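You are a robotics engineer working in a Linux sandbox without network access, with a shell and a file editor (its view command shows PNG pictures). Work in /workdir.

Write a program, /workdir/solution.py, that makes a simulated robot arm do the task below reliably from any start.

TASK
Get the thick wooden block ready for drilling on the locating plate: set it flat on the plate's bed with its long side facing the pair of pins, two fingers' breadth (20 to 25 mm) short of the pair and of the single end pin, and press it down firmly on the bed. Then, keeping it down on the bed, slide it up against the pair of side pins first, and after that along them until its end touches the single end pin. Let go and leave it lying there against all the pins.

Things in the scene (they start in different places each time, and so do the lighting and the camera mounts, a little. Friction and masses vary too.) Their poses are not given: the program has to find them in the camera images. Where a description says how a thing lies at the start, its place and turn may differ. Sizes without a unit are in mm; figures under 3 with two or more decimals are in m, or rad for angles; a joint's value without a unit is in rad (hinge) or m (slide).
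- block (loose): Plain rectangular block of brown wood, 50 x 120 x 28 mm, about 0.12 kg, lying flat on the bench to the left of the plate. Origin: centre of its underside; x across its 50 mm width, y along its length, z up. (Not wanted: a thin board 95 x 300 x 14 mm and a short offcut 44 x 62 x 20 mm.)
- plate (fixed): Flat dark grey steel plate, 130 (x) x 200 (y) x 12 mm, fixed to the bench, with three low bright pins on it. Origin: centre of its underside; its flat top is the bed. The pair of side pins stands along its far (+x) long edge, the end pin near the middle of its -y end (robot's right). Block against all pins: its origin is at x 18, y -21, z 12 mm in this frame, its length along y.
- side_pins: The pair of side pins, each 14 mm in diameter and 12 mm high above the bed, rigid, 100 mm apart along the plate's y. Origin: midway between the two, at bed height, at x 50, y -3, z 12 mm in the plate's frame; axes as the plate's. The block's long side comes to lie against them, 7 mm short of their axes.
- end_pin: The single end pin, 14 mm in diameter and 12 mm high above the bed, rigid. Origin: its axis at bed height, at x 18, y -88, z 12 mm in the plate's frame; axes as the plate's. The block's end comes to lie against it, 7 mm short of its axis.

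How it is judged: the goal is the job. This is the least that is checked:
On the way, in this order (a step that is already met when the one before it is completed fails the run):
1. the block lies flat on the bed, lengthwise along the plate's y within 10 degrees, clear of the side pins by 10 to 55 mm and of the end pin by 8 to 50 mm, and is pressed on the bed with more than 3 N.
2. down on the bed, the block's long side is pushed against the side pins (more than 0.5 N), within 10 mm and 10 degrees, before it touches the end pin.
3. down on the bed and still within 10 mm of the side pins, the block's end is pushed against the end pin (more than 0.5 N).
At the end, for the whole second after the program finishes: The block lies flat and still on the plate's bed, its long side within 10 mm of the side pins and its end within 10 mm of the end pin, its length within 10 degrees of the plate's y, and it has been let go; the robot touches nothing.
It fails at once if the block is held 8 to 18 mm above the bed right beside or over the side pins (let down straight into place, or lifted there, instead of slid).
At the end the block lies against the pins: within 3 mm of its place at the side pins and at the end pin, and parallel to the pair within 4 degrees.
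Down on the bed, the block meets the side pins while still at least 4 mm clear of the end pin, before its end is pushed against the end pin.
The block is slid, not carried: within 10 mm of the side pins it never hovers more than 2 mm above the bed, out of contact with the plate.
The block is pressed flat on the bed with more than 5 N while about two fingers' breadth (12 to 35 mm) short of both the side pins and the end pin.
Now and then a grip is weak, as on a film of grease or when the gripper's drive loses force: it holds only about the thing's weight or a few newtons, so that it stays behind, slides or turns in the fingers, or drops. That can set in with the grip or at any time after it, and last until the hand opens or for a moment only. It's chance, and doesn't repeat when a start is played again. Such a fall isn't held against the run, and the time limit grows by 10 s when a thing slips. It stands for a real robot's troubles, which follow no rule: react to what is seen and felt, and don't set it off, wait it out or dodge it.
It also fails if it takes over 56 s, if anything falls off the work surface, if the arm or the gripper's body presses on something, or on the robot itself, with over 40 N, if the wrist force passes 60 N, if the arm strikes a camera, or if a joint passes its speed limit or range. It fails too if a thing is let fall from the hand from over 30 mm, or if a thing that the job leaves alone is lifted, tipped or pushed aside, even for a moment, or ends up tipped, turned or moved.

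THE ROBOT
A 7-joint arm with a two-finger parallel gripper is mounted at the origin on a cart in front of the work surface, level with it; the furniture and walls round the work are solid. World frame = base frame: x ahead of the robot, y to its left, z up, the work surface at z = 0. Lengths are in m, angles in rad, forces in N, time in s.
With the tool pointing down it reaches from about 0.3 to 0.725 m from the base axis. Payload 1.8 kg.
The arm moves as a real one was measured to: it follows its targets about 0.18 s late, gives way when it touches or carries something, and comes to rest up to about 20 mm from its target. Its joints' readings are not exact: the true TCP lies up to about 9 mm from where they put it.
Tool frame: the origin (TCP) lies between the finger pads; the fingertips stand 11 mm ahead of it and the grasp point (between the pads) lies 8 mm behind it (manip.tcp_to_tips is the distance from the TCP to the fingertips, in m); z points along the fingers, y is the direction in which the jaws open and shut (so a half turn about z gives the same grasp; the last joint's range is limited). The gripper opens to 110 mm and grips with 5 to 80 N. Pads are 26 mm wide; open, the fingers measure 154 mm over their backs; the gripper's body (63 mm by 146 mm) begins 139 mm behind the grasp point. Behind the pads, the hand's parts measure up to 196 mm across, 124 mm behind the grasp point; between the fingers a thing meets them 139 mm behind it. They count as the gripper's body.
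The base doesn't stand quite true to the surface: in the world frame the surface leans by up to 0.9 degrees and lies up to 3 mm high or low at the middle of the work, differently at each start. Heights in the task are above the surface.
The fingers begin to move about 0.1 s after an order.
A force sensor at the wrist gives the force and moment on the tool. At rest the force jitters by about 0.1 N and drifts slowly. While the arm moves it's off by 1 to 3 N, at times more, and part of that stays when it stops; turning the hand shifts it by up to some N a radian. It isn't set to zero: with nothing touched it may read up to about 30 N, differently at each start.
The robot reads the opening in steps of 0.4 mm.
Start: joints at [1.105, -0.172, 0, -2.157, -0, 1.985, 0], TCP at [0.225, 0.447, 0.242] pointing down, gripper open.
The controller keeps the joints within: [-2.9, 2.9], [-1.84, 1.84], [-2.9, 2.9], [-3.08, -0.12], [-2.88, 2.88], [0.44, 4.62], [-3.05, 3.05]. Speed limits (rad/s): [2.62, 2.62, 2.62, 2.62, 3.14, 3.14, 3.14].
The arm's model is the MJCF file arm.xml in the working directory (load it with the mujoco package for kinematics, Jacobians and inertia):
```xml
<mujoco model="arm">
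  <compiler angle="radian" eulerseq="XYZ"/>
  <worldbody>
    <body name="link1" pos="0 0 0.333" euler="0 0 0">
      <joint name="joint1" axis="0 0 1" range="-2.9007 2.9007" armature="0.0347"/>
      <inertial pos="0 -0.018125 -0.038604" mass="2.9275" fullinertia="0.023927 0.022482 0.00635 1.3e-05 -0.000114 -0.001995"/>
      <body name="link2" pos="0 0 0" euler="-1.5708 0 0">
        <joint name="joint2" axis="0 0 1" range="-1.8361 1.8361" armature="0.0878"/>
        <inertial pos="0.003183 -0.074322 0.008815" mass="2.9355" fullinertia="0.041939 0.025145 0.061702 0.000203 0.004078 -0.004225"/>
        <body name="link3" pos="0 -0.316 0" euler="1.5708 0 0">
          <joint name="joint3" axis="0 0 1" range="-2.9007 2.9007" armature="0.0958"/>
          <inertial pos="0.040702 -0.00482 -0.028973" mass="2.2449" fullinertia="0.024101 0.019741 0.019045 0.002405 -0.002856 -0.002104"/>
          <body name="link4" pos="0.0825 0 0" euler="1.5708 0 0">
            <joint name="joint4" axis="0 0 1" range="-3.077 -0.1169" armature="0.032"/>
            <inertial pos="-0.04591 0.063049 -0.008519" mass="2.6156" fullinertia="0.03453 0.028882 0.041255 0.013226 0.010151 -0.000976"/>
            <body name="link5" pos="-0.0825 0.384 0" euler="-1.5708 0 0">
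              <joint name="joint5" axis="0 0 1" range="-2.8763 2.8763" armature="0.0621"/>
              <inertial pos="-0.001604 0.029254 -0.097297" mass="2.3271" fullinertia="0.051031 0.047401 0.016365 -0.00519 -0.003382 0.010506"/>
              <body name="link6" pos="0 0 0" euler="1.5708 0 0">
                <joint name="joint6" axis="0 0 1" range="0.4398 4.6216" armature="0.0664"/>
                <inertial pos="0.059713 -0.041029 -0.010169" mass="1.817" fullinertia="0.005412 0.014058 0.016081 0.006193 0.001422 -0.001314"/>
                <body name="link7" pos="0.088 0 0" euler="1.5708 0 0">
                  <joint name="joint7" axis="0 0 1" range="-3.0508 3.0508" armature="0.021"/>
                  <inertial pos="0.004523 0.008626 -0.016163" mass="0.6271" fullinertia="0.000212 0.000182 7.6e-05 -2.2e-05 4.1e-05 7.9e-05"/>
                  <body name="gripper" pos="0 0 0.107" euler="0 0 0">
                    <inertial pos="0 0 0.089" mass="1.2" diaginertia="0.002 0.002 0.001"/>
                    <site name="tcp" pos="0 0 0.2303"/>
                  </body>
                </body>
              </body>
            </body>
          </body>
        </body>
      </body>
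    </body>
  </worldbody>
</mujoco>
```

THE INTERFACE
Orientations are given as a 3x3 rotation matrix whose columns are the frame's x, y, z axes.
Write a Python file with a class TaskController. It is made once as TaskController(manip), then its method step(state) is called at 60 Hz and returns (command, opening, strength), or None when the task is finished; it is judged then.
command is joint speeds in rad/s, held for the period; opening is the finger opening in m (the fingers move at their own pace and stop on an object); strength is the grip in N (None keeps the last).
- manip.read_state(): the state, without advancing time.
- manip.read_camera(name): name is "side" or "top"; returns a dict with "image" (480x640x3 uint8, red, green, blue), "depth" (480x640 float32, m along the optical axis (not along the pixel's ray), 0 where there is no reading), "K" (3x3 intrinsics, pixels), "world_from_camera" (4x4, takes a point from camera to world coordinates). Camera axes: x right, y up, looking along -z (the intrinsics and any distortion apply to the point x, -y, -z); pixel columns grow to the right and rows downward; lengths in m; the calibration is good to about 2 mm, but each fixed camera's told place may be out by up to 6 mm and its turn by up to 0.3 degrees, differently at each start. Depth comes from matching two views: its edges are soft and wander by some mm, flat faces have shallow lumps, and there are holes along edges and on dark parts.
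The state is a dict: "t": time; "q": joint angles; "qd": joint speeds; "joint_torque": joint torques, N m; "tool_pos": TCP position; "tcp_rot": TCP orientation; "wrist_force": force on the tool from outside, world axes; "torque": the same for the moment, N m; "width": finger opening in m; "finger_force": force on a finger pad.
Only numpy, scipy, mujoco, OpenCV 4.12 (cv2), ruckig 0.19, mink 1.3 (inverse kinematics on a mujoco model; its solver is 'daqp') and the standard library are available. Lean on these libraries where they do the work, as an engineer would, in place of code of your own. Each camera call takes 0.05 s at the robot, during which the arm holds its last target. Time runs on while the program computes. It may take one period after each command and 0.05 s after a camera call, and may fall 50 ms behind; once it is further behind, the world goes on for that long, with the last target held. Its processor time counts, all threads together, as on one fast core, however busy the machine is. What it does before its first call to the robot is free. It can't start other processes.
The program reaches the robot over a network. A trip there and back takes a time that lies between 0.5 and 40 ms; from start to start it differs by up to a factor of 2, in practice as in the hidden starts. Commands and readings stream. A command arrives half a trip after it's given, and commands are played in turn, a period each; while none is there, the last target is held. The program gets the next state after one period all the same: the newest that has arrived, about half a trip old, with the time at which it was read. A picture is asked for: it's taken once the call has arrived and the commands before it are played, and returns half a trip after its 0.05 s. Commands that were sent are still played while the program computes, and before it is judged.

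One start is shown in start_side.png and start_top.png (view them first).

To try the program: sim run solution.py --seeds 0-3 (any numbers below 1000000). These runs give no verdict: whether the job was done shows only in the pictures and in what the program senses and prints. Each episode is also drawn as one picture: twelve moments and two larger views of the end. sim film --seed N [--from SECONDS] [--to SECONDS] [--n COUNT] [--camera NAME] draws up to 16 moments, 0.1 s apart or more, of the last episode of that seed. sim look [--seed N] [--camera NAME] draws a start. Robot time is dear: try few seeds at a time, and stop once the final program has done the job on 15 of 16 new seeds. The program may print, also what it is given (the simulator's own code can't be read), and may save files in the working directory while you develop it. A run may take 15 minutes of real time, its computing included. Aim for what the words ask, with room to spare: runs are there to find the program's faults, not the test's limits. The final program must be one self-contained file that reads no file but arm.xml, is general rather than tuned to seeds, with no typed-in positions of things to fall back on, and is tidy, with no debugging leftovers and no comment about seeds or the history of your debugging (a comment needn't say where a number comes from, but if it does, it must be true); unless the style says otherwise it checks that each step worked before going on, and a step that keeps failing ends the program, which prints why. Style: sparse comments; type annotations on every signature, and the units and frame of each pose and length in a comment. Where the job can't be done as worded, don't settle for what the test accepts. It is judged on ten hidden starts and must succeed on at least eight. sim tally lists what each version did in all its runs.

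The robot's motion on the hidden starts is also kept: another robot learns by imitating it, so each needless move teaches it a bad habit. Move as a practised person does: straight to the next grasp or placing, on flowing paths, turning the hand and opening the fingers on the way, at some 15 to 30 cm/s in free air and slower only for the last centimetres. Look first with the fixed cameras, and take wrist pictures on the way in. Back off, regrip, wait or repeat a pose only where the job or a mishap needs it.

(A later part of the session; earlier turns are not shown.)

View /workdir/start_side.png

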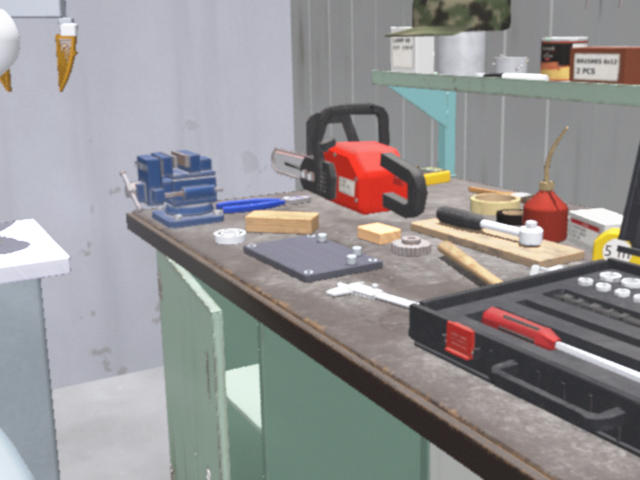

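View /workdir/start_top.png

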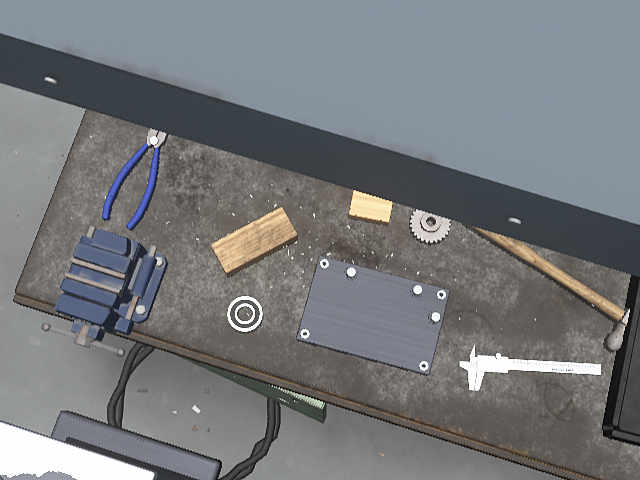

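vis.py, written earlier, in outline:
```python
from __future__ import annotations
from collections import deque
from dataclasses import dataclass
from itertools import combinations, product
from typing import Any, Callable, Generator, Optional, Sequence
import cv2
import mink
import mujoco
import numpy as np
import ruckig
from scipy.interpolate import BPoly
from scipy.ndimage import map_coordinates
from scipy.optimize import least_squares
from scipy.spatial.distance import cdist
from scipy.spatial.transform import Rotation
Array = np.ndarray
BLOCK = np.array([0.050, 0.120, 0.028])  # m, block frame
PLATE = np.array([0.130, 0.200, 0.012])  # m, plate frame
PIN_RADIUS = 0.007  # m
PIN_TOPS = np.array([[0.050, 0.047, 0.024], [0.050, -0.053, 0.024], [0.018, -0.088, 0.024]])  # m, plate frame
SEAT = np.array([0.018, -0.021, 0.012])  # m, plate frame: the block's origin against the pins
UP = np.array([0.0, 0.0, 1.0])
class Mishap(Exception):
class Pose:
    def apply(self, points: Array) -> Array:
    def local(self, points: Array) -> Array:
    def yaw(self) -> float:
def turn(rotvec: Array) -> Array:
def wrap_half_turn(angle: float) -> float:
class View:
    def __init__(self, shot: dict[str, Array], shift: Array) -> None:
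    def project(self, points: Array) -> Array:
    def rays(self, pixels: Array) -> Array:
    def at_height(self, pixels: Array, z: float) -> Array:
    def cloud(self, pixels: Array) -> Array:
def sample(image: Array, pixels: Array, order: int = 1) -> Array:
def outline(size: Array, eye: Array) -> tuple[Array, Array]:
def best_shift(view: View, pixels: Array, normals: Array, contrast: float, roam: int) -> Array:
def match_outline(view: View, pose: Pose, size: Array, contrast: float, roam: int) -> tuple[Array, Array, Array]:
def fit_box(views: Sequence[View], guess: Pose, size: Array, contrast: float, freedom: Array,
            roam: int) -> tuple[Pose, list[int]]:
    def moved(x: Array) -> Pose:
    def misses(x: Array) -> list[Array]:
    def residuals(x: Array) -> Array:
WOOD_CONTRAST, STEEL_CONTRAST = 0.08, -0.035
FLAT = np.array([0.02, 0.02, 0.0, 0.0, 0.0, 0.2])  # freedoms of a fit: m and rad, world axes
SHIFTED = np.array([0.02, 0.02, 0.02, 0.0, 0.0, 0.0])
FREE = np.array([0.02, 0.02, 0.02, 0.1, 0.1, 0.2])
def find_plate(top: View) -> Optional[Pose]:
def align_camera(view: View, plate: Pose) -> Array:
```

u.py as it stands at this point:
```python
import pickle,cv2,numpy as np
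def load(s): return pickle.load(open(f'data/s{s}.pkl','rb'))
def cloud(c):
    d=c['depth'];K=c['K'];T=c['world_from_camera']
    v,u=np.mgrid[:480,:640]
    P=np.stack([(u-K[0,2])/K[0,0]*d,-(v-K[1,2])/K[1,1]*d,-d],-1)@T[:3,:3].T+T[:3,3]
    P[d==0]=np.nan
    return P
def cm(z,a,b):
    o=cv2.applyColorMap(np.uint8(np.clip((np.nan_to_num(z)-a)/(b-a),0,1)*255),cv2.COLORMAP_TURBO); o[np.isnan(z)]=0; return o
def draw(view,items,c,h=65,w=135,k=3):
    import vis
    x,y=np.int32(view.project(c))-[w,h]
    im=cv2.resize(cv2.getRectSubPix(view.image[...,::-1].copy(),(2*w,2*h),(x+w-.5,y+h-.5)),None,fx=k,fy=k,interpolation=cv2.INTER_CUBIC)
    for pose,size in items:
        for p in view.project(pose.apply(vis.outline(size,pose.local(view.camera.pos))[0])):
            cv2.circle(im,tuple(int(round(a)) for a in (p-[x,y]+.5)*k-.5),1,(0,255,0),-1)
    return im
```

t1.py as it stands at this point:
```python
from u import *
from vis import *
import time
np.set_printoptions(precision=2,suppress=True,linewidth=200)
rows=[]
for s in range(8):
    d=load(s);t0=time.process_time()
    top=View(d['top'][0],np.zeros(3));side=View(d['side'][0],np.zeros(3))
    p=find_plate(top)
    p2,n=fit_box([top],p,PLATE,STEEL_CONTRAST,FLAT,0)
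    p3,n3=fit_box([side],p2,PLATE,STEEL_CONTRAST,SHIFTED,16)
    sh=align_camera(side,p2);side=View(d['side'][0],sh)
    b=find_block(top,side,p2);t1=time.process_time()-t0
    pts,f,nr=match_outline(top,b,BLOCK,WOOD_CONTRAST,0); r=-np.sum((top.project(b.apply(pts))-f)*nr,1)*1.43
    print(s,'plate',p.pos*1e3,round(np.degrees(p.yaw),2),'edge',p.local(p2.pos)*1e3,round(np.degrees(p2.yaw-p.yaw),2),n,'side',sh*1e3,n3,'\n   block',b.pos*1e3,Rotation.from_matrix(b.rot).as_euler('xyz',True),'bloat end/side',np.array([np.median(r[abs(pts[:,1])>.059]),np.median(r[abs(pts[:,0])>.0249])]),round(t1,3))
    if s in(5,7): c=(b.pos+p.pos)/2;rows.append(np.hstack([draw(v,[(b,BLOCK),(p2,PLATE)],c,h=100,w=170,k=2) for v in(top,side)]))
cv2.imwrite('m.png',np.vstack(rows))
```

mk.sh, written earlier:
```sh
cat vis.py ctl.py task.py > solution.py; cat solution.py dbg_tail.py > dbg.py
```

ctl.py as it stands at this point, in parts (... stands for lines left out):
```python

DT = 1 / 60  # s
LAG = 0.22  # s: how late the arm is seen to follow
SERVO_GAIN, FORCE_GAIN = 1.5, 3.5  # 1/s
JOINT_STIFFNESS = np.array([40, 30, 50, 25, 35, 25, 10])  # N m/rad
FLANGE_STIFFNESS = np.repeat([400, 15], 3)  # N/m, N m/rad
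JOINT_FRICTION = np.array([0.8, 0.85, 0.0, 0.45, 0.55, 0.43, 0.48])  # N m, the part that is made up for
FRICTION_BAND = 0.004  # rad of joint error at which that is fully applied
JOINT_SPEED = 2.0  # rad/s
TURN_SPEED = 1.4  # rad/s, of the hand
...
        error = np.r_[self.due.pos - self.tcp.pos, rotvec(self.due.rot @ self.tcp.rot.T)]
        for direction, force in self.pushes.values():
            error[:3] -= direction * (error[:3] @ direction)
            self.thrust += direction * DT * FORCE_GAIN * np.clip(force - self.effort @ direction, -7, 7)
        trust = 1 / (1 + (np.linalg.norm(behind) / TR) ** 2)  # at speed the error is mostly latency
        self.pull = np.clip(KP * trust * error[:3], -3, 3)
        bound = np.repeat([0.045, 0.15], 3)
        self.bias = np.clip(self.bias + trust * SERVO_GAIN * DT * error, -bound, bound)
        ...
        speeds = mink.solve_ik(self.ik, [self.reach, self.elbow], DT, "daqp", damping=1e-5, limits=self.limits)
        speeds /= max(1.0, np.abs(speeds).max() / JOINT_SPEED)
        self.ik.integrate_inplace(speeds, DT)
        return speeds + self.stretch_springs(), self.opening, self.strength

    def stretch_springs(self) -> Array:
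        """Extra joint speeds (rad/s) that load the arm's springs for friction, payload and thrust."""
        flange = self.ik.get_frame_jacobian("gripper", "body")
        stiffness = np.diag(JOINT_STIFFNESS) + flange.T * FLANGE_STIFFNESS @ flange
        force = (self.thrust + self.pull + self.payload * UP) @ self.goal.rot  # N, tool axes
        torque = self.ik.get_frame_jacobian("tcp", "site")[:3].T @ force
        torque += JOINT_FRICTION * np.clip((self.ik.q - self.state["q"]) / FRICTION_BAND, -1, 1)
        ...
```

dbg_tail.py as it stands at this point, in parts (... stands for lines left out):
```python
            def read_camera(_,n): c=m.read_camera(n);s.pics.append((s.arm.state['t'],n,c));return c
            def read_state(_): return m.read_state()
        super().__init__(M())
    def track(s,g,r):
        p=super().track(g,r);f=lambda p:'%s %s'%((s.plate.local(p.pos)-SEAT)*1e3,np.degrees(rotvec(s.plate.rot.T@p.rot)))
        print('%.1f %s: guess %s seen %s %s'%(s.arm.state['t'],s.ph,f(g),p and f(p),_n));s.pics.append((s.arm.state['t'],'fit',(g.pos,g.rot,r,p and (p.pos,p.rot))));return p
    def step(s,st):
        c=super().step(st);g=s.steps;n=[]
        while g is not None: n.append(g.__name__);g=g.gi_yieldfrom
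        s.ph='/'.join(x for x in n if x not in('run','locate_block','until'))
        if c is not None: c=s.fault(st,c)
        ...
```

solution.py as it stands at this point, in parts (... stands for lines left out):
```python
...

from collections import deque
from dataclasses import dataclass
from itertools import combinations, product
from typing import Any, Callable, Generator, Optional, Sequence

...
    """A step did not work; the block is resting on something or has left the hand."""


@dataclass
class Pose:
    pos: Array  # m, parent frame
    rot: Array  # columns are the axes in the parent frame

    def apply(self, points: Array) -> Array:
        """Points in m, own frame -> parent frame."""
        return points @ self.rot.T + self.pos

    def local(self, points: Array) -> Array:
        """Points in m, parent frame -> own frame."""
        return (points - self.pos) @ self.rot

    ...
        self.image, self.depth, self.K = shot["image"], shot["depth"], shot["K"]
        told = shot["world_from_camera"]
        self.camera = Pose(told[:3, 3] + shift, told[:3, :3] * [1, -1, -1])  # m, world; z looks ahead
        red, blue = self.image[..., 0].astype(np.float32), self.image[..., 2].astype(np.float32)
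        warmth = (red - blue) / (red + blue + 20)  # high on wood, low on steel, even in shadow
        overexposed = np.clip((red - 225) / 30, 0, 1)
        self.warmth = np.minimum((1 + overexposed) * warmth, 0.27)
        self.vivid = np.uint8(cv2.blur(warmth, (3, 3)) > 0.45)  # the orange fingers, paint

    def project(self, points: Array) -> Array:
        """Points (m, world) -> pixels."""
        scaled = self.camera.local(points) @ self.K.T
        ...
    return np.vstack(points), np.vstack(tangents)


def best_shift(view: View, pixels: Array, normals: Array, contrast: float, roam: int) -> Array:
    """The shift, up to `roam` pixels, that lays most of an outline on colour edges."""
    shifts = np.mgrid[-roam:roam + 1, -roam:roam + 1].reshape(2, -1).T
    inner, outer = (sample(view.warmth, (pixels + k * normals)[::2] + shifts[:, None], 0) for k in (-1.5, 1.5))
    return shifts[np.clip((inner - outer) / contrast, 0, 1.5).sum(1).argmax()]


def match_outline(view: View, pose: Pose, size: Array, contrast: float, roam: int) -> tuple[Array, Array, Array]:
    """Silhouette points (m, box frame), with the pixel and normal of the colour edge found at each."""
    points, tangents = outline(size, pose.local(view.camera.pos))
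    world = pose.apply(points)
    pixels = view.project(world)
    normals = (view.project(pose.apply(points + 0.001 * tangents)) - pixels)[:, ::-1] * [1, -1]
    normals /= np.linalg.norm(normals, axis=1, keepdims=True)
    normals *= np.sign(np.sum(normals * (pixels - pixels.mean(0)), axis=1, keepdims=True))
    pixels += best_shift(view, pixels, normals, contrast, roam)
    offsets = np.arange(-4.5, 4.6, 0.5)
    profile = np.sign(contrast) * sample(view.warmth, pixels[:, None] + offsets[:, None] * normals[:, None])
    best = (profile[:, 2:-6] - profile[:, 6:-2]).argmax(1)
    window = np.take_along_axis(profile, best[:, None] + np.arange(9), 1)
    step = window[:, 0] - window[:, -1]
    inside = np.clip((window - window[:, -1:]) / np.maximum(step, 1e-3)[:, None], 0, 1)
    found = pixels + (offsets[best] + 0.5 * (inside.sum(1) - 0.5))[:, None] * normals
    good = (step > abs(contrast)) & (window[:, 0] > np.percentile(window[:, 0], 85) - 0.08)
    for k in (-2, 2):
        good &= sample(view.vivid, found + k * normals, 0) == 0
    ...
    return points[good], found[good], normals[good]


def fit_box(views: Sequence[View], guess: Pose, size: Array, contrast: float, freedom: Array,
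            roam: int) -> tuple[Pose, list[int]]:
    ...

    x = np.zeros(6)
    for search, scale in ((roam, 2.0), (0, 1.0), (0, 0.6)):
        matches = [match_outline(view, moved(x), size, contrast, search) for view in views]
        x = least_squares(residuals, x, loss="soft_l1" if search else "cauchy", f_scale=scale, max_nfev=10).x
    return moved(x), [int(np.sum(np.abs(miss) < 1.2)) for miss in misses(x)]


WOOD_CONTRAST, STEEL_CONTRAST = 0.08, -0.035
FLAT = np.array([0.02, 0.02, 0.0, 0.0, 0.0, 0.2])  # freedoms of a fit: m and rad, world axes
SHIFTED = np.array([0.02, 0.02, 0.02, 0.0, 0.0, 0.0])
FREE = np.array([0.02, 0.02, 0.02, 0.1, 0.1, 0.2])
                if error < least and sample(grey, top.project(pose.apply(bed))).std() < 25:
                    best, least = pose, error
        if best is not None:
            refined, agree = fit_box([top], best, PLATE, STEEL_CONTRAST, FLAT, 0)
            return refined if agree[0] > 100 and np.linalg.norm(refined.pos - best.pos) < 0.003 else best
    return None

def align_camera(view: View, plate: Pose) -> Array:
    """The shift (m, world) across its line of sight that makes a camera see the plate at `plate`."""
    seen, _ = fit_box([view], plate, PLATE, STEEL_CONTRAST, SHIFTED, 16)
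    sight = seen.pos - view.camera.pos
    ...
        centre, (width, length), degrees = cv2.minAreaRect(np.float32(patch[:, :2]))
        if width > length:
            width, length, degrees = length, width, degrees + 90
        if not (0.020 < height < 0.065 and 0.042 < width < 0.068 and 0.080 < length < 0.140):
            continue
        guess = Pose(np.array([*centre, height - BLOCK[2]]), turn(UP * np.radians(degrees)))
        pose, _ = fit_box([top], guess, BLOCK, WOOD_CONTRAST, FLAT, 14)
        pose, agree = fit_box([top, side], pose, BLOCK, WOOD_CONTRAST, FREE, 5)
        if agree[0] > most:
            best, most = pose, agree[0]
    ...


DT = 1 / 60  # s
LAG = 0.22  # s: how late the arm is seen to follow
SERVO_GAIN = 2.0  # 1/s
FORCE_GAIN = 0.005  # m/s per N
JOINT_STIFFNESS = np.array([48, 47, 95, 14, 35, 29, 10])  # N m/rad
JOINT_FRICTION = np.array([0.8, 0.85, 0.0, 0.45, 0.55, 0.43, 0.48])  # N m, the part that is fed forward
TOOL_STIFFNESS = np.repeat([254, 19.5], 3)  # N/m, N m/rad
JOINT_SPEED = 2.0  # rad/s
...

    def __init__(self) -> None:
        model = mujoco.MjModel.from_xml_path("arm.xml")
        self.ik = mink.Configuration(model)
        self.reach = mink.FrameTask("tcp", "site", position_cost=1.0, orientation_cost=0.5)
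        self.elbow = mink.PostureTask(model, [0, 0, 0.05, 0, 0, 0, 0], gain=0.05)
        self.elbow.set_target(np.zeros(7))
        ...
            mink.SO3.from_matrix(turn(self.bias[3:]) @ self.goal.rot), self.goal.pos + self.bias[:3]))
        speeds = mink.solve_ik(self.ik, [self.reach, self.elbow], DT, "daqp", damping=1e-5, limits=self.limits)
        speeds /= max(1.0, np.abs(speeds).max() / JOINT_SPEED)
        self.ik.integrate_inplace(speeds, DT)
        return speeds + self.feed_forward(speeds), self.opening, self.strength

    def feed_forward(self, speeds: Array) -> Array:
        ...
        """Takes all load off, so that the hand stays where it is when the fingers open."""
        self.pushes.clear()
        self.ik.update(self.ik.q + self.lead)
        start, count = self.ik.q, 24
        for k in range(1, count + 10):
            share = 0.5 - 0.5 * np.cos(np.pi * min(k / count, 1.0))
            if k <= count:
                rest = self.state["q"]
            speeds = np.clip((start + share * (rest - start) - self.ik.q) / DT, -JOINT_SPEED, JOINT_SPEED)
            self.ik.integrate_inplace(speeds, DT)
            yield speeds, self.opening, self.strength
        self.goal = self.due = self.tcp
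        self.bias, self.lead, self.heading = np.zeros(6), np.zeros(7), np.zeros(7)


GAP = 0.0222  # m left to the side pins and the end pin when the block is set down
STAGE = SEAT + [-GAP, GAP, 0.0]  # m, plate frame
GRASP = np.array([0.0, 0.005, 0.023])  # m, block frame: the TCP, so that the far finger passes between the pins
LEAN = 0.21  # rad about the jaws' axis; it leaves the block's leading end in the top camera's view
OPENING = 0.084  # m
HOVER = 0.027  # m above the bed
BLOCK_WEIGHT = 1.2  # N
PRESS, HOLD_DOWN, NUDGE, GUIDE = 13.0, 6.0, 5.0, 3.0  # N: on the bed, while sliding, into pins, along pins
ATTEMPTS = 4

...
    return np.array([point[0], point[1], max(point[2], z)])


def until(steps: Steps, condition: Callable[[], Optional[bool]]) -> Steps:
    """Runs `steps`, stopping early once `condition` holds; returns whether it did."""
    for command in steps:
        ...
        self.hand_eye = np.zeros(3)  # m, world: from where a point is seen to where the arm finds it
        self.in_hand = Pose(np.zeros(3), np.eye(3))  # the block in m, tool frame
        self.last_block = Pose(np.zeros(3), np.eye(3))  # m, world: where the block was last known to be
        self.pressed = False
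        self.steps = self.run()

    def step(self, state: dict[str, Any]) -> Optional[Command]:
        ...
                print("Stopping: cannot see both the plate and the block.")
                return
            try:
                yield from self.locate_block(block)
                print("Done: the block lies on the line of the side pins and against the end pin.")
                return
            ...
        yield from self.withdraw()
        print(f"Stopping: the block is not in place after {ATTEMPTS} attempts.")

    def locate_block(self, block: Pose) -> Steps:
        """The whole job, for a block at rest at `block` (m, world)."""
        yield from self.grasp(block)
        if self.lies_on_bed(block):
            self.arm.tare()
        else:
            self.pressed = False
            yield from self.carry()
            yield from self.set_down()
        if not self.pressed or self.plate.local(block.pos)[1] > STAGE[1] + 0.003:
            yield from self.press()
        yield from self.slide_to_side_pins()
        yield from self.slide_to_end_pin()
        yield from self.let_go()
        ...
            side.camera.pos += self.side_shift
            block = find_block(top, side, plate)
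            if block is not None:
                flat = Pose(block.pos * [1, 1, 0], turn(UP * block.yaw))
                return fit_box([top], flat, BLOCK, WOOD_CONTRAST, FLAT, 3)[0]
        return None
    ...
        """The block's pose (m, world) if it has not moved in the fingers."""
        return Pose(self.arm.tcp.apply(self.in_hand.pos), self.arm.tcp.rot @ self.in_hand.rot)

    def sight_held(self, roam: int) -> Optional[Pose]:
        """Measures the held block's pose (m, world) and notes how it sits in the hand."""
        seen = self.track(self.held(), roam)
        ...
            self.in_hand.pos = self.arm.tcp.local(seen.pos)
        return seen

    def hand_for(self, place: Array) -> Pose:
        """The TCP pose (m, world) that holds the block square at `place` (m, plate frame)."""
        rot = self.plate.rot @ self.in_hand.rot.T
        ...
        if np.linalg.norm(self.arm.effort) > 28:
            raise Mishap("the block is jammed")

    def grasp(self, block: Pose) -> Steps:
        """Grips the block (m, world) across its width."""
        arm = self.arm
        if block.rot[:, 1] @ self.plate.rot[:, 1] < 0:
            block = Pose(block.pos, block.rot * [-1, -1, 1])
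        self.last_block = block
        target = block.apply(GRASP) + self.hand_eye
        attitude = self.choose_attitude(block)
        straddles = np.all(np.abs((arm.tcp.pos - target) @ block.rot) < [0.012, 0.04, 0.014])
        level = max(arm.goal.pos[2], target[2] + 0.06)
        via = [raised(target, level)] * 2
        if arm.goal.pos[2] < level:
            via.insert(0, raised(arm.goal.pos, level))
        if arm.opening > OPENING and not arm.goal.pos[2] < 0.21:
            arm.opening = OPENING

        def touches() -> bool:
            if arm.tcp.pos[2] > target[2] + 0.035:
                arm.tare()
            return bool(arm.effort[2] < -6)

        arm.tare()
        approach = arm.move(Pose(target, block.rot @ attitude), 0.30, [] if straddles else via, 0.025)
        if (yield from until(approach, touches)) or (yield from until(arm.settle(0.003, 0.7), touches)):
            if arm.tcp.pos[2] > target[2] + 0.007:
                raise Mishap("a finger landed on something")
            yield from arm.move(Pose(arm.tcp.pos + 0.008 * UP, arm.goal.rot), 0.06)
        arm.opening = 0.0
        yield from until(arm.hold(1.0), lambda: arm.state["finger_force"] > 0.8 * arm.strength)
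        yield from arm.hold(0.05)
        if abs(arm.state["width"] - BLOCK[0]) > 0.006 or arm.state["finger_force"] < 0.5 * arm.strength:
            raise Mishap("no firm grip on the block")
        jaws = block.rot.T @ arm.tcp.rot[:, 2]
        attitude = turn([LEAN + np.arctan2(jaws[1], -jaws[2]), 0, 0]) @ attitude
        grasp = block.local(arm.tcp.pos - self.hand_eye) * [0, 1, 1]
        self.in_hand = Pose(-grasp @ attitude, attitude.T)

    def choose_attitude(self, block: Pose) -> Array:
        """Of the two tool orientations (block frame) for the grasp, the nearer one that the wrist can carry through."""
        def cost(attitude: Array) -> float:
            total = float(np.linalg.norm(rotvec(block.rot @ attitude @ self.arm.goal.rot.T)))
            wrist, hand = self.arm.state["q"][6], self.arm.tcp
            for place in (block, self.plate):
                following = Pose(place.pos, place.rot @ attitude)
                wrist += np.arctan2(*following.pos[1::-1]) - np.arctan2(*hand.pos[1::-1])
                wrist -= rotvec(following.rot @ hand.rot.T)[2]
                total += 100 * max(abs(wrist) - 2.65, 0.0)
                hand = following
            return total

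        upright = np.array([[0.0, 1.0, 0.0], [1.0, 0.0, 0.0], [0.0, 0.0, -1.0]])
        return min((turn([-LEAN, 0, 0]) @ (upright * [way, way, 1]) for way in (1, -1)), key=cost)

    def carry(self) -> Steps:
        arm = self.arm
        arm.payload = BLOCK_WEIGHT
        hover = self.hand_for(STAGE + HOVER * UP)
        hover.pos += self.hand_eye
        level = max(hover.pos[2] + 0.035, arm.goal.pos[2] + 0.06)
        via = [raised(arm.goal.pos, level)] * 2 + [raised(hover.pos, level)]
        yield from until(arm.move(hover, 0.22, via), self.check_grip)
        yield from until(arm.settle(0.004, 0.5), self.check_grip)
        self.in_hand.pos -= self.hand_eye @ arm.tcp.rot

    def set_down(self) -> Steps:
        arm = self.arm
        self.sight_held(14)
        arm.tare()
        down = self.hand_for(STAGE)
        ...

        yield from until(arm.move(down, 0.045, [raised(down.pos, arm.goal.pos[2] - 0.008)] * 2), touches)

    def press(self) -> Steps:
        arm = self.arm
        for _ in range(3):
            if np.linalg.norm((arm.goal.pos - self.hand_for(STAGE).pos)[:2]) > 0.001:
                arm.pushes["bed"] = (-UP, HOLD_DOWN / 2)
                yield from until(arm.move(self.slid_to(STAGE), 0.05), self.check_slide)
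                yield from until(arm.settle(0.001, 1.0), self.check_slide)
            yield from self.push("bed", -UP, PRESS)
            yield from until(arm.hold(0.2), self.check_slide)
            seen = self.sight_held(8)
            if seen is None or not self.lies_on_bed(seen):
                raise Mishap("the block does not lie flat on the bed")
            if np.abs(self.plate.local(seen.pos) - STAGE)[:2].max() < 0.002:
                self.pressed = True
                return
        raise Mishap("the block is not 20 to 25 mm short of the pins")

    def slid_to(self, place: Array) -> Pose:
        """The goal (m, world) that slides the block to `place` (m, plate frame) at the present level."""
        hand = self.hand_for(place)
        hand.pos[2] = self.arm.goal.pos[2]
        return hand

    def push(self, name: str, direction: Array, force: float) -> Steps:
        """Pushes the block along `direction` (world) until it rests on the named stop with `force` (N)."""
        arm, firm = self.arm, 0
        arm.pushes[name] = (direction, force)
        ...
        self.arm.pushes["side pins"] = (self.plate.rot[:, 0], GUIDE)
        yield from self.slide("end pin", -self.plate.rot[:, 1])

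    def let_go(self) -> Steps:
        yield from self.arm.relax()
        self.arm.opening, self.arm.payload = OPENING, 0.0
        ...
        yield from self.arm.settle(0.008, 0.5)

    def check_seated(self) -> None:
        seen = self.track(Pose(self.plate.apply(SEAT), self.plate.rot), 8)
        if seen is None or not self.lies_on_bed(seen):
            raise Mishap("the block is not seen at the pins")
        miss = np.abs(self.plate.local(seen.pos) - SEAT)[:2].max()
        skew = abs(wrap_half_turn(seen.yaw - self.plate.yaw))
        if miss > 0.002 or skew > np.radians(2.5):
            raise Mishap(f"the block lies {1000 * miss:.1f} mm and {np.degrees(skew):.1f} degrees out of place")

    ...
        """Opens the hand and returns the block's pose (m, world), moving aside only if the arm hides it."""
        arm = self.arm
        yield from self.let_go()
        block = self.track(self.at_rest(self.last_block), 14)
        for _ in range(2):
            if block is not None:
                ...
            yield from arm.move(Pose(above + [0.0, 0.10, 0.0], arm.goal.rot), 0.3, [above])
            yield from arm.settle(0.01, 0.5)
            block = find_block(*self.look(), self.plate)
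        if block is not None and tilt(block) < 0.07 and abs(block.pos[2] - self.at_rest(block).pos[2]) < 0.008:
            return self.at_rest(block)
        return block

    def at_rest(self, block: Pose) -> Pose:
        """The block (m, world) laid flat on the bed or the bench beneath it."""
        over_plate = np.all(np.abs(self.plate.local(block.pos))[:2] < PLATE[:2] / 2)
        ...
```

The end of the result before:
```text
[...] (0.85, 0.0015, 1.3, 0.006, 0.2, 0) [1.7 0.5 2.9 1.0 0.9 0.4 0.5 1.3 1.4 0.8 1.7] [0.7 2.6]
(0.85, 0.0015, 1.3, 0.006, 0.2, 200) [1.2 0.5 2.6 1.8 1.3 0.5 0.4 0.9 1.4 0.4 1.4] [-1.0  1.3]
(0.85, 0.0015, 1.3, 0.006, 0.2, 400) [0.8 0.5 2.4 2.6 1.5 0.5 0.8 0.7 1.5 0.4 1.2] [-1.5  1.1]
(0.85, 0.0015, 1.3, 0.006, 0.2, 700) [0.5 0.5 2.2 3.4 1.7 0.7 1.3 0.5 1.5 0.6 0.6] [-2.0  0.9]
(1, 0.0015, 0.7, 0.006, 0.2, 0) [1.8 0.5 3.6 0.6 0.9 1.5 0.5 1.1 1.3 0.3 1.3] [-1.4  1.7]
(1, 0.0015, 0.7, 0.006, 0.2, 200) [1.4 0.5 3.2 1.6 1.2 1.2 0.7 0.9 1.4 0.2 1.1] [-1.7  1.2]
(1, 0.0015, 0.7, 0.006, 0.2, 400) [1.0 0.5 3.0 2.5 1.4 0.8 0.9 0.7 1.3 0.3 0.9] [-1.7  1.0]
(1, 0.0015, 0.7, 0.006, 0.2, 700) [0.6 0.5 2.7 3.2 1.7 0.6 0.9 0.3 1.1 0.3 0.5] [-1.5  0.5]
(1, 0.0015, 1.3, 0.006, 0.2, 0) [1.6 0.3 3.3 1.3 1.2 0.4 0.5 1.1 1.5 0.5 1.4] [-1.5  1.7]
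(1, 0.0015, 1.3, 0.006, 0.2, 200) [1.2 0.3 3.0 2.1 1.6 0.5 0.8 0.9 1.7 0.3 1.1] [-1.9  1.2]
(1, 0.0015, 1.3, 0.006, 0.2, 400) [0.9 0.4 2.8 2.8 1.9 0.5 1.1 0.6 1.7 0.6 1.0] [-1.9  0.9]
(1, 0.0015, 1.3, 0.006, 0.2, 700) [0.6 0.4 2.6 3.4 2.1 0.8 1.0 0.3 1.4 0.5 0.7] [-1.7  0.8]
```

```bash
cd /workdir; python - <<'E'
def rep(s,a,b):
    assert a in s,a
    return s.replace(a,b)
def cut(s,a,b,new):
    i=s.index(a);j=s.index(b,i);return s[:i]+new+s[j:]
s=open('vis.py').read()
s=cut(s,'        red, blue =','    def project','''        red, green, blue = cv2.split(self.image.astype(np.float32))
        warmth = (red - blue) / (red + blue + 20)  # high on wood, low on steel, even in shadow
        overexposed = np.clip((red - 225) / 30, 0, 1)
        self.warmth = np.minimum((1 + overexposed) * warmth, 0.27)
        self.vivid = np.uint8(cv2.blur(warmth, (3, 3)) > 0.45)  # too colourful for wood
        self.orange = np.uint8((green - blue > 0.3 * (green + blue + 20)) & (red > green))  # the fingers

''')
s=rep(s,'def turn(','''@dataclass
class Box:
    size: Array  # m, own frame, whose origin is the centre of the underside
    contrast: float  # least warmth above its surroundings; negative if it is colder
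    least_warmth: float


WOOD, STEEL = Box(BLOCK, 0.07, 0.17), Box(PLATE, -0.035, -1.0)


def turn(''')
s=rep(s,"normals: Array, contrast: float, roam","normals: Array, box: Box, roam")
s=rep(s,"shifts[np.clip((inner - outer) / contrast, 0, 1.5).sum(1).argmax()]","shifts[np.sum(np.clip((inner - outer) / box.contrast, 0, 1.5) * (inner > box.least_warmth), 1).argmax()]")
s=rep(s,"size: Array, contrast: float","box: Box").replace("outline(size, pose","outline(box.size, pose").replace("normals, contrast, roam","normals, box, roam").replace("sign(contrast)","sign(box.contrast)").replace("size, contrast, search","box, search")
s=rep(s,"(step > abs(contrast)) & (window[:, 0] > np.percentile(window[:, 0], 85) - 0.08)","(step > abs(box.contrast)) & (np.sign(box.contrast) * window[:, 0] > box.least_warmth)")
s=rep(s,"WOOD_CONTRAST, STEEL_CONTRAST = 0.08, -0.035\n","").replace("PLATE, STEEL_CONTRAST","STEEL").replace("BLOCK, WOOD_CONTRAST","WOOD")
s=rep(s,"0.042 < width < 0.068 and 0.080 < length","0.035 < width < 0.068 and 0.072 < length").replace("None, 40","None, 80")
s=s[:s.index("        guess = Pose(np.array([*centre")]+'''        rot = turn(UP * np.radians(degrees))
        unseen = (BLOCK[1] - length) / 2
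        for along in (-unseen, unseen) if unseen > 0.001 else (0.0,):  # either end may be the hidden one
            guess = Pose(np.array([*centre, height - BLOCK[2]]) + along * rot[:, 1], rot)
            pose, _ = fit_box([top], guess, WOOD, FLAT, 3)
            pose, agree = fit_box([top, side], pose, WOOD, FREE, 4)
            if sum(agree) > most:
                best, most = pose, sum(agree)
    return best


def fingertip_rise(side: View, tips: Array) -> Optional[float]:
    """How much higher (m) than `tips` (m, world) the fingertips are seen; a partly hidden one is ignored."""
    rises = []
    for tip in tips:
        u, v = side.project(tip)
        per_metre = (v - side.project(tip + 0.01 * UP)[1]) / 0.01
        reach = int(0.02 * per_metre)
        rows = np.arange(int(v) - reach, int(v) + reach)
        window = np.stack(np.meshgrid(np.arange(int(u) - reach, int(u) + reach), rows), -1)
        finger = np.cumprod(sample(side.orange, window, 0).any(1))
        if finger[0] and not finger[-1]:
            rises.append((v, (v - (rows[0] + finger.sum() - 0.5)) / per_metre))
    if not rises:
        return None
    in_line = abs(np.diff(side.project(tips)[:, 0])[0]) < 2.5 * reach
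    return float(max(rises)[1] if in_line else min(rise for _, rise in rises))


def find_obstacles(side: View, near: Array) -> Array:
    """Points (m, world) of tall things around `near` (m, world)."""
    height, width = side.depth.shape
    points = side.cloud(np.mgrid[:width:3, :height:3].reshape(2, -1).T)
    return points[(points[:, 2] > 0.06) & (np.linalg.norm(points - near, axis=1) < 0.35)]
'''
v=s
s=open('ctl.py').read()
s=rep(s,"LAG = 0.22","LAG = 0.2").replace("= 1.5, 3.5  # 1/s\n","= 1.0, 3.5  # 1/s\nSERVO_STIFFNESS = 300.0  # N/m\n").replace("[0.8, 0.85, 0.0, 0.45, 0.55, 0.43, 0.48]","[0.72, 0.92, 0.63, 0.66, 0.51, 0.27, 0.42]").replace("BAND = 0.004","BAND = 0.0015").replace("/ TR)","/ 0.006)")
s=rep(s,"self.pull = np.clip(KP *","pull = np.clip(SERVO_STIFFNESS *").replace("self.stretch_springs()","self.stretch_springs(self.thrust + pull + self.payload * UP)")
s=rep(s,"def stretch_springs(self)","def stretch_springs(self, force: Array)").replace("for friction, payload and thrust.","for its friction and a `force` (N, world).")
s=cut(s,"        force = (self.thrust","        torque +=",'''        torque = self.ik.get_frame_jacobian("tcp", "site")[:3].T @ (force @ self.goal.rot)\n''')
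s=rep(s,"            self.thrust += direction * DT * FORCE_GAIN * np.clip(force - self.effort @ direction, -7, 7)\n","""            more = DT * FORCE_GAIN * np.clip(force - self.effort @ direction, -7, 7)
            self.thrust += direction * max(more, -self.thrust @ direction)
""")
s=cut(s,"        start, count = self.ik.q, 24","            self.ik.integrate_inplace(speeds, DT)\n            yield",'''        start = self.ik.q
        for t in np.arange(DT, 0.45, DT):
            share = 0.5 - 0.5 * np.cos(np.pi * min(t / 0.35, 1.0))
            speeds = np.clip((start + share * (self.state["q"] - start) - self.ik.q) / DT, -JOINT_SPEED, JOINT_SPEED)
''')
c=s
s=open('task.py').read().replace("BLOCK, WOOD_CONTRAST","WOOD")
s=rep(s,"GAP = 0.0222","GAP = 0.0225").replace("OPENING = 0.084  # m","OPENING, WIDE_OPENING = 0.084, 0.104  # m").replace("6.0, 5.0, 3.0","6.0, 5.0, 2.5")
s=rep(s,"def until(",'''def clearance(obstacles: Array, hand: Pose, opening: float) -> float:
    """Distance (m) from the hand at `hand` to `obstacles` (both in m, world), stray points aside."""
    half_sizes = np.array([[0.013, opening / 2 + 0.022, 0.066], [0.020, opening / 2 + 0.043, 0.014],
                           [0.032, 0.073, 0.042]])  # m, tool frame: fingers, their mounts, body
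    centres = np.outer([-0.055, -0.134, -0.189], UP)  # m, tool frame
    outside = np.maximum(np.abs(hand.local(obstacles)[:, None] - centres) - half_sizes, 0)
    return float(np.sort(np.r_[np.linalg.norm(outside, axis=2).min(1), np.ones(3)])[2])


def until(''')
s=rep(s,"        self.pressed = False\n        self.steps","        self.obstacles = np.zeros((0, 3))  # m, world\n        self.opening = OPENING  # m, for the next grasp\n        self.pressed = False\n        self.steps")
s=s.replace("locate_block","do_job")
s=cut(s,"        if self.lies_on_bed(block):","        yield from self.slide_to_side",'''        if not self.lies_on_bed(block):
            self.pressed = False
            yield from self.carry()
            yield from self.set_down()
        if not self.pressed or self.plate.local(block.pos)[1] > STAGE[1] + 0.003:
            yield from self.press()
''')
s=cut(s,"                flat = Pose(block.pos","    def held(",'''                self.obstacles = find_obstacles(side, block.pos)
                return self.levelled(block)
        return None

    def track(self, views: Sequence[View], guess: Pose, least: Sequence[int] = (18, 35)) -> Optional[Pose]:
        """The block's pose (m, world) if each view shows at `least` so much of its outline near `guess`."""
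        pose, agree = fit_box(views, guess, WOOD, FREE, 14)
        return pose if np.all(np.array(agree) >= least) else None

    def tips(self) -> Array:
        """Where the two fingertips should be seen, in m, world."""
        half, ahead = self.arm.state["width"] / 2, self.manip.tcp_to_tips
        return self.arm.tcp.apply(np.array([[0, half, ahead], [0, -half, ahead]])) - self.hand_eye

    def sight_tips(self) -> None:
        """Corrects the height in `hand_eye` from a side picture of the fingertips."""
        side = View(self.manip.read_camera("side"), self.side_shift)
        self.arm.sense(self.manip.read_state())
        self.hand_eye[2] -= np.clip(fingertip_rise(side, self.tips()) or 0.0, -0.014, 0.014)

''')
s=cut(s,"    def sight_held","    def hand_for",'''    def sight_held(self) -> Optional[Pose]:
        """Measures the held block's pose (m, world) and notes how it sits in the hand."""
        views = self.look()
        self.arm.sense(self.manip.read_state())
        expected, hand = self.held(), self.arm.tcp
        seen = self.track(views, expected)
        if seen is not None:
            twist = np.clip(wrap_half_turn(seen.yaw - expected.yaw), -0.04, 0.04)
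            self.in_hand = Pose(hand.local(seen.pos), hand.rot.T @ turn(0.6 * twist * UP) @ expected.rot)
        return seen

''')
s=cut(s,"    def grasp(","    def carry(",'''    def grasp(self, block: Pose) -> Steps:
        """Grips the block (m, world) across its width."""
        arm = self.arm
        block, attitude, rot = self.choose_grasp(block)
        self.last_block, arm.opening = block, self.opening
        yield from self.approach(block, rot)
        arm.opening = 0.0
        yield from until(arm.hold(1.0), lambda: arm.state["finger_force"] > 0.8 * arm.strength)
        yield from arm.hold(0.05)
        if abs(arm.state["width"] - BLOCK[0]) > 0.006 or arm.state["finger_force"] < 0.5 * arm.strength:
            raise Mishap("no firm grip on the block")
        fingers = arm.tcp.rot[:, 2] @ block.rot
        attitude = turn([LEAN + np.arctan2(fingers[1], -fingers[2]), 0, 0]) @ attitude
        gripped_at = block.local(arm.tcp.pos - self.hand_eye) * [0, 1, 1]  # m, block frame
        self.in_hand = Pose(-(gripped_at + self.hand_eye @ self.plate.rot) @ attitude, attitude.T)
        if self.lies_on_bed(block):
            self.sight_held()

    def choose_grasp(self, block: Pose) -> tuple[Pose, Array, Array]:
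        """The grasp with the least turning that the wrist can carry through and that keeps clear of things.

        Returns the block's pose (m, world) with its y to the trailing end, the tool's orientation in that
        frame once gripped, and the tool's orientation in the world for the approach.
        """
        options = []
        upright = np.array([[0.0, 1.0, 0.0], [1.0, 0.0, 0.0], [0.0, 0.0, -1.0]])
        for end, way, roll in product((1, -1), (1, -1), (0.0, -0.08, 0.08)):
            frame = Pose(block.pos, block.rot * [end, end, 1])
            attitude = turn([-LEAN, 0, 0]) @ (upright * [way, way, 1])
            pick = Pose(frame.apply(GRASP), frame.rot @ turn([0, roll, 0]) @ attitude)
            place = Pose(self.plate.pos, self.plate.rot @ attitude)
            cost = 22 * abs(roll) + 200 * max(0.025 - clearance(self.obstacles, pick, self.opening), 0.0)
            wrist = self.arm.state["q"][6]
            for start, goal, weight in ((self.arm.tcp, pick, 0.2), (pick, place, 1.0)):
                swing = rotvec(goal.rot @ start.rot.T)[2]
                wrist += np.arctan2(goal.pos[1], goal.pos[0]) - np.arctan2(start.pos[1], start.pos[0]) - swing
                cost += weight * abs(swing) + 100 * max(abs(wrist) - 2.7, 0.0)
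            options.append((cost, (frame, attitude, pick.rot)))
        return min(options, key=lambda option: option[0])[1]

    def approach(self, block: Pose, rot: Array) -> Steps:
        """Brings the open fingers, oriented as `rot` (world), down beside the block (m, world)."""
        arm = self.arm
        target = block.apply(GRASP) + self.hand_eye

        def touches() -> bool:
            if arm.tcp.pos[2] > target[2] + 0.035:
                arm.tare()
            return bool(arm.effort[2] < -6)

        arm.tare()
        if np.any(np.abs((arm.tcp.pos - target) @ block.rot) > [0.012, 0.04, 0.014]):
            level = max(arm.goal.pos[2], target[2] + 0.06)
            rise = [raised(arm.goal.pos, level)] * 2 if arm.goal.pos[2] < level else []
            near = Pose(target + 0.012 * UP, rot)
            yield from until(arm.move(near, 0.30, rise + [raised(target, level)] * 2, 0.015), touches)
            yield from until(arm.hold(0.3), lambda: touches() or arm.velocity[2] > -0.07)
            self.sight_tips()
            target = block.apply(GRASP) + self.hand_eye
        if (yield from until(chain(arm.move(Pose(target, rot), 0.06), arm.settle(0.004, 0.6)), touches)):
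            self.opening = WIDE_OPENING
            raise Mishap("a finger landed on something")

''')
s=rep(s,"        hover.pos += self.hand_eye\n","").replace("        self.in_hand.pos -= self.hand_eye @ arm.tcp.rot\n","").replace("hover.pos[2] + 0.035, arm.goal.pos[2] + 0.06","hover.pos[2] + 0.02, arm.goal.pos[2] + 0.055")
s=s.replace("sight_held(14)","sight_held()").replace("sight_held(8)","sight_held()")
s=cut(s,"    def press(","    def slid_to",'''    def press(self) -> Steps:
        arm = self.arm
        astray = np.abs(self.plate.local(self.held().pos) - STAGE)[:2].max() > 0.005
        for _ in range(3):
            if astray:
                arm.pushes["bed"] = (-UP, HOLD_DOWN / 2)
                yield from until(chain(arm.move(self.slid_to(STAGE), 0.05), arm.settle(0.001, 1.5)), self.check_slide)
            yield from self.push("bed", -UP, PRESS)
            yield from until(arm.hold(0.15), self.check_slide)
            seen = self.sight_held()
            if seen is None or not self.lies_on_bed(seen):
                raise Mishap("the block does not lie flat on the bed")
            miss, skew = self.misplacement(seen, STAGE)
            astray = miss > 0.002 or skew > 0.05
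            if not astray:
                self.pressed = True
                return
        raise Mishap("the block is not 20 to 25 mm short of the pins")

    def misplacement(self, block: Pose, place: Array) -> tuple[float, float]:
        """How far, in m and rad, the block (m, world) is from lying square at `place` (m, plate frame)."""
        miss = np.abs(self.plate.local(block.pos) - place)[:2].max()
        return float(miss), abs(wrap_half_turn(block.yaw - self.plate.yaw))

''')
s=rep(s,"        astray = np.abs(self.plate.local(self.held().pos) - STAGE)[:2].max() > 0.005\n","        miss, skew = self.misplacement(self.held(), STAGE)\n        astray = miss > 0.004 or skew > 0.05\n")
s=cut(s,"    def push(","    def let_go",'''    def push(self, name: str, direction: Array, force: float, ready: Callable[[], bool] = lambda: True) -> Steps:
        """Pushes the block along `direction` (world) until it rests on the named stop with `force` (N)."""
        arm, firm = self.arm, 0
        arm.pushes[name] = (direction, force)
        for command in arm.hold(3.5):
            yield command
            self.check_slide()
            stopped = arm.effort @ direction > 0.8 * force and abs(arm.velocity @ direction) < 0.002
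            firm = firm + 1 if stopped else 0
            if (ready() and firm * DT >= 0.12) or firm * DT >= 1.5:
                return
        raise Mishap(f"the block does not come to rest on the {name}")

    def slide(self, name: str, direction: Array, square_up: bool) -> Steps:
        """Slides the block along `direction` (world) until the named stop is felt where it should be."""
        arm = self.arm
        end = self.hand_for(SEAT)
        end.pos = arm.goal.pos + direction * ((end.pos - arm.goal.pos) @ direction + 0.001)
        free_twist, drag = arm.twist, 2.0  # N m and N, while the block slides freely

        def remaining() -> float:
            return float((self.plate.apply(SEAT) - self.held().pos) @ direction)

        def bears_evenly() -> bool:
            """Yields to the moment of a single pin until the other one bears too."""
            load, moment = arm.effort @ direction - drag, arm.twist - free_twist
            if load > 1.5 and abs(rotvec(arm.goal.rot @ end.rot.T)[2]) < 0.035:
                arm.goal = Pose(arm.goal.pos, turn(0.12 * moment * DT * UP) @ arm.goal.rot)
                self.in_hand.rot = arm.goal.rot.T @ self.plate.rot
            return bool(abs(moment) < 0.025 * load)

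        for command in arm.move(end, 0.035):
            yield command
            self.check_slide()
            if remaining() > 0.003:
                free_twist, drag = arm.twist, float(np.clip(arm.effort @ direction, 1.0, 8.0))
        yield from self.push(name, direction, drag + NUDGE, lambda: not square_up or bears_evenly())
        if abs(remaining()) > 0.004:
            raise Mishap(f"the hand stopped {1000 * abs(remaining()):.0f} mm from its place at the {name}")

    def slide_to_side_pins(self) -> Steps:
        self.arm.pushes["bed"] = (-UP, HOLD_DOWN)
        yield from self.slide("side pins", self.plate.rot[:, 0], square_up=self.spans_pair())

    def spans_pair(self) -> bool:
        """Whether the block reaches the farther side pin; near the end pin it is too short for that."""
        return bool(self.plate.local(self.held().pos)[1] + BLOCK[1] / 2 > PIN_TOPS[0, 1] + 0.002)

    def slide_to_end_pin(self) -> Steps:
        self.arm.pushes["side pins"] = (self.plate.rot[:, 0], GUIDE)
        yield from self.slide("end pin", -self.plate.rot[:, 1], square_up=False)

''')
s=cut(s,"        seen = self.track(Pose(self.plate.apply","        if miss > 0.002 or skew > np",'''        seen = self.track(self.look(), Pose(self.plate.apply(SEAT), self.plate.rot))
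        if seen is None or not self.lies_on_bed(seen):
            raise Mishap("the block is not seen at the pins")
        miss, skew = self.misplacement(seen, SEAT)
''')
s=rep(s,"self.track(self.at_rest(self.last_block), 14)","self.track(self.look(), self.at_rest(self.last_block), least=(30, 55))")
s=cut(s,"        if block is not None and tilt(block) < 0.07","    def at_rest",'''        return None if block is None else self.levelled(block)

    def levelled(self, block: Pose) -> Pose:
        """The block's pose (m, world) without a tilt that is too slight to be real."""
        return Pose(block.pos, turn(UP * block.yaw)) if tilt(block) < 0.08 else block

''')
c=rep(c,"    def tare(",'''    @property
    def twist(self) -> float:
        """The outside moment about the vertical through the TCP, in N m, not zeroed."""
        return float(np.mean([(state["torque"] - np.cross(self.tool_length * state["tcp_rot"][:, 2],
                                                          state["wrist_force"] - self.force_zero))[2]
                              for state in list(self.past_states)[-4:]]))

    def tare(''').replace("        self.ik = mink.Configuration(model)\n",'        self.tool_length = model.site("tcp").pos[2]  # m from the force sensor to the TCP\n        self.ik = mink.Configuration(model)\n')
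open('solution.py','w').write(v.replace("import combinations","import chain, combinations")+c+s)

d=open('dbg_tail.py').read()
d=d.replace("def track(s,g,r):","def track(s,v,g,**k):").replace("super().track(g,r)","super().track(v,g,**k);r=0").replace("locate_block","do_job").replace("class M:\n","class M:\n            tcp_to_tips=m.tcp_to_tips\n")
d=d.replace("p and f(p),_n));","p and f(p),_n),'tips over bed %.1f'%(1e3*((fingertip_rise(v[1],s.tips()) or 9)+s.tips()[:,2].mean()-.012)));")
d=d.replace("while g is not None:","while hasattr(g,'gi_yieldfrom'):")
d=d.replace("    def step(","""    def sight_tips(s):
        z=s.arm.tcp.pos[2];super().sight_tips();print('%.1f hand_eye'%s.arm.state['t'],s.hand_eye*1e3,'moved %.1f'%(1e3*(s.arm.tcp.pos[2]-z)))
    def choose_grasp(s,b):
        r=super().choose_grasp(b);print('block',b.pos*1e3,'yaw %.0f tilt %.0f roll %.2f clr %.0f'%(np.degrees(r[0].yaw),np.degrees(tilt(b)),r[2][:,1]@b.rot[:,2],1e3*clearance(s.obstacles,Pose(r[0].apply(GRASP),r[2]),s.opening)));return r
    def step(""")
open('dbg_tail.py','w').write(d)
E
rm vis.py ctl.py task.py; sed -i 's/from vis/from solution/;s/import vis/import solution as vis/' show.py u.py; echo 'cat solution.py dbg_tail.py > dbg.py' > mk.sh; sh mk.sh
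cat > t1.py <<'E'
from u import *
import dbg,time,glob
for f in sorted(glob.glob('data/s*.pkl')):
    d=pickle.load(open(f,'rb'))
    class M:
        tcp_to_tips=.011
        def read_camera(s,n):return d[n][0]
    c=dbg.TaskController(M());c.arm.sense(d['st']);t=time.process_time();b=c.survey();print(f,dbg._n,c.side_shift*1e3,'%.2f'%(time.process_time()-t),end=' ');c.choose_grasp(b)
E
python t1.py && sim run dbg.py --seeds 0-2
```

```text
data/s0.pkl [86, 62] [ 4.0 -1.7  0.5] 0.07 block [ 592.2 -147.6    1.4] yaw 82 tilt 0 roll 0.00 clr 69
data/s1.pkl [98, 92] [-10.4   6.2   3.4] 0.07 block [ 557.8 -205.5   -1.7] yaw -41 tilt 0 roll 0.00 clr 68
data/s2.pkl [98, 86] [ 3.5 -2.4 -2.6] 0.07 block [ 581.5 -119.4    3.7] yaw 25 tilt 0 roll 0.00 clr 22
data/s3.pkl [98, 97] [0.3 1.7 6.2] 0.07 block [ 567.9 -211.7    1.2] yaw -21 tilt 0 roll 0.00 clr 59
data/s4.pkl [78, 78] [-4.7  2.1 -1.6] 0.08 block [ 566.5 -162.1   -0.3] yaw 77 tilt 0 roll 0.00 clr 89
data/s5.pkl [85, 71] [ 0.1 -0.7 -2.1] 0.08 block [ 532.4 -178.8    7.3] yaw -37 tilt 0 roll 0.00 clr 72
data/s6.pkl [96, 97] [-0.7 -1.8 -6.6] 0.06 block [ 567.4 -194.3   -0.8] yaw 35 tilt 0 roll 0.00 clr 59
data/s7.pkl [98, 55] [ 5.7 -2.8 -0.0] 0.07 block [ 556.4 -136.2    5.4] yaw 12 tilt 0 roll 0.00 clr 50
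seed 0: ran (15.91 s, 0.06 s of it while the program computed)
  peaks (forces smoothed over 0.04 s; joint_speed as a share of its limit): {'wrist_N': 13.45, 'joint_speed': 0.48}
  printed:
    block [ 592.2 -147.6    1.4] yaw 82 tilt 0 roll 0.00 clr 70
    3.8 hand_eye [-2.0  0.8  8.9] moved -1.3
    6.4 carry: guess [-21.6  24.2  26.5] [ 0.3 -0.3  0.3] seen [-22.2  26.8  27.6] [-0.1  1.8 -0.2] [45, 77] tips over bed 43.2
    8.1 press: guess [-22.7  24.1   0.1] [0.2 0.0 0.1] seen [-21.5  25.9  -0.4] [ 0.4  0.8 -0.3] [43, 78] tips over bed 14.9
    9.6 press: guess [-23.2  22.1  -0.4] [ 0.0  0.0 -0.2] seen [-23.4  22.2  -0.4] [ 0.3  0.9 -0.5] [44, 77] tips over bed 15.9
    14.4 withdraw/settle: guess [-0.0  0.0  0.0] [0.0 0.0 0.0] seen [ 0.4  0.0 -1.0] [ 0.3  1.4 -1.1] [53, 93] tips over bed 104.9
    Done: the block lies on the line of the side pins and against the end pin.
    data/r_421_292.pkl
seed 1: ran (16.34 s)
  peaks (forces smoothed over 0.04 s; joint_speed as a share of its limit): {'wrist_N': 12.79, 'joint_speed': 0.43}
  printed:
    block [ 557.8 -205.5   -1.6] yaw -41 tilt 0 roll 0.00 clr 63
    4.0 hand_eye [ 5.2 -3.1  4.7] moved -1.3
    6.9 carry: guess [-22.2  23.5  26.9] [-0.1  0.1 -0.1] seen [-18.6  28.9  26.9] [-0.0 -0.1  1.4] [47, 74] tips over bed 38.3
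    8.7 press: guess [-22.5  24.6  -0.7] [ 0.2  0.0 -0.0] seen [-25.2  22.3  -0.1] [-0.6  0.9  0.6] [47, 78] tips over bed 10.8
    10.4 press: guess [-23.0  23.2  -0.1] [-0.0  0.0  0.0] seen [-23.1  23.3  -0.2] [-0.6  0.9  0.4] [47, 78] tips over bed 10.1
    14.9 withdraw/settle: guess [-0.0  0.0  0.0] [0.0 0.0 0.0] seen [ 0.5  0.5 -0.4] [-0.1  0.7 -0.9] [60, 92] tips over bed 100.6
    Done: the block lies on the line of the side pins and against the end pin.
    data/r_433_356.pkl
seed 2: ran (17.4 s)
  peaks (forces smoothed over 0.04 s; joint_speed as a share of its limit): {'wrist_N': 12.35, 'joint_speed': 0.31}
  printed:
    block [ 581.4 -119.4    3.7] yaw 25 tilt 0 roll 0.00 clr 22
    3.7 hand_eye [-1.7  1.2  0.9] moved -1.4
    6.7 carry: guess [-23.7  25.9  25.4] [0.3 0.1 0.1] seen [-25.8  23.2  26.0] [ 0.9  0.8 -1.0] [49, 60] tips over bed 36.3
    8.6 press: guess [-22.2  23.5   1.1] [0.1 0.1 0.1] seen [-20.2  27.3   0.5] [1.1 0.3 0.2] [49, 64] tips over bed 13.4
    11.3 press: guess [-22.5  21.6   0.4] [-0.1 -0.0  0.0] seen [-22.4  21.6   0.5] [1.0 0.0 0.0] [49, 67] tips over bed 11.7
    16.0 withdraw/settle: guess [-0.0 -0.0  0.0] [0.0 0.0 0.0] seen [-0.3  0.1 -0.0] [ 1.4  2.0 -1.0] [71, 87] tips over bed 101.7
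    Done: the block lies on the line of the side pins and against the end pin.
    data/r_473_306.pkl
seed 0 drawn, picture: /workdir/pics/film_14_0.png
seed 1 drawn, picture: /workdir/pics/film_14_1.png
seed 2 drawn, picture: /workdir/pics/film_14_2.png
3 run
```

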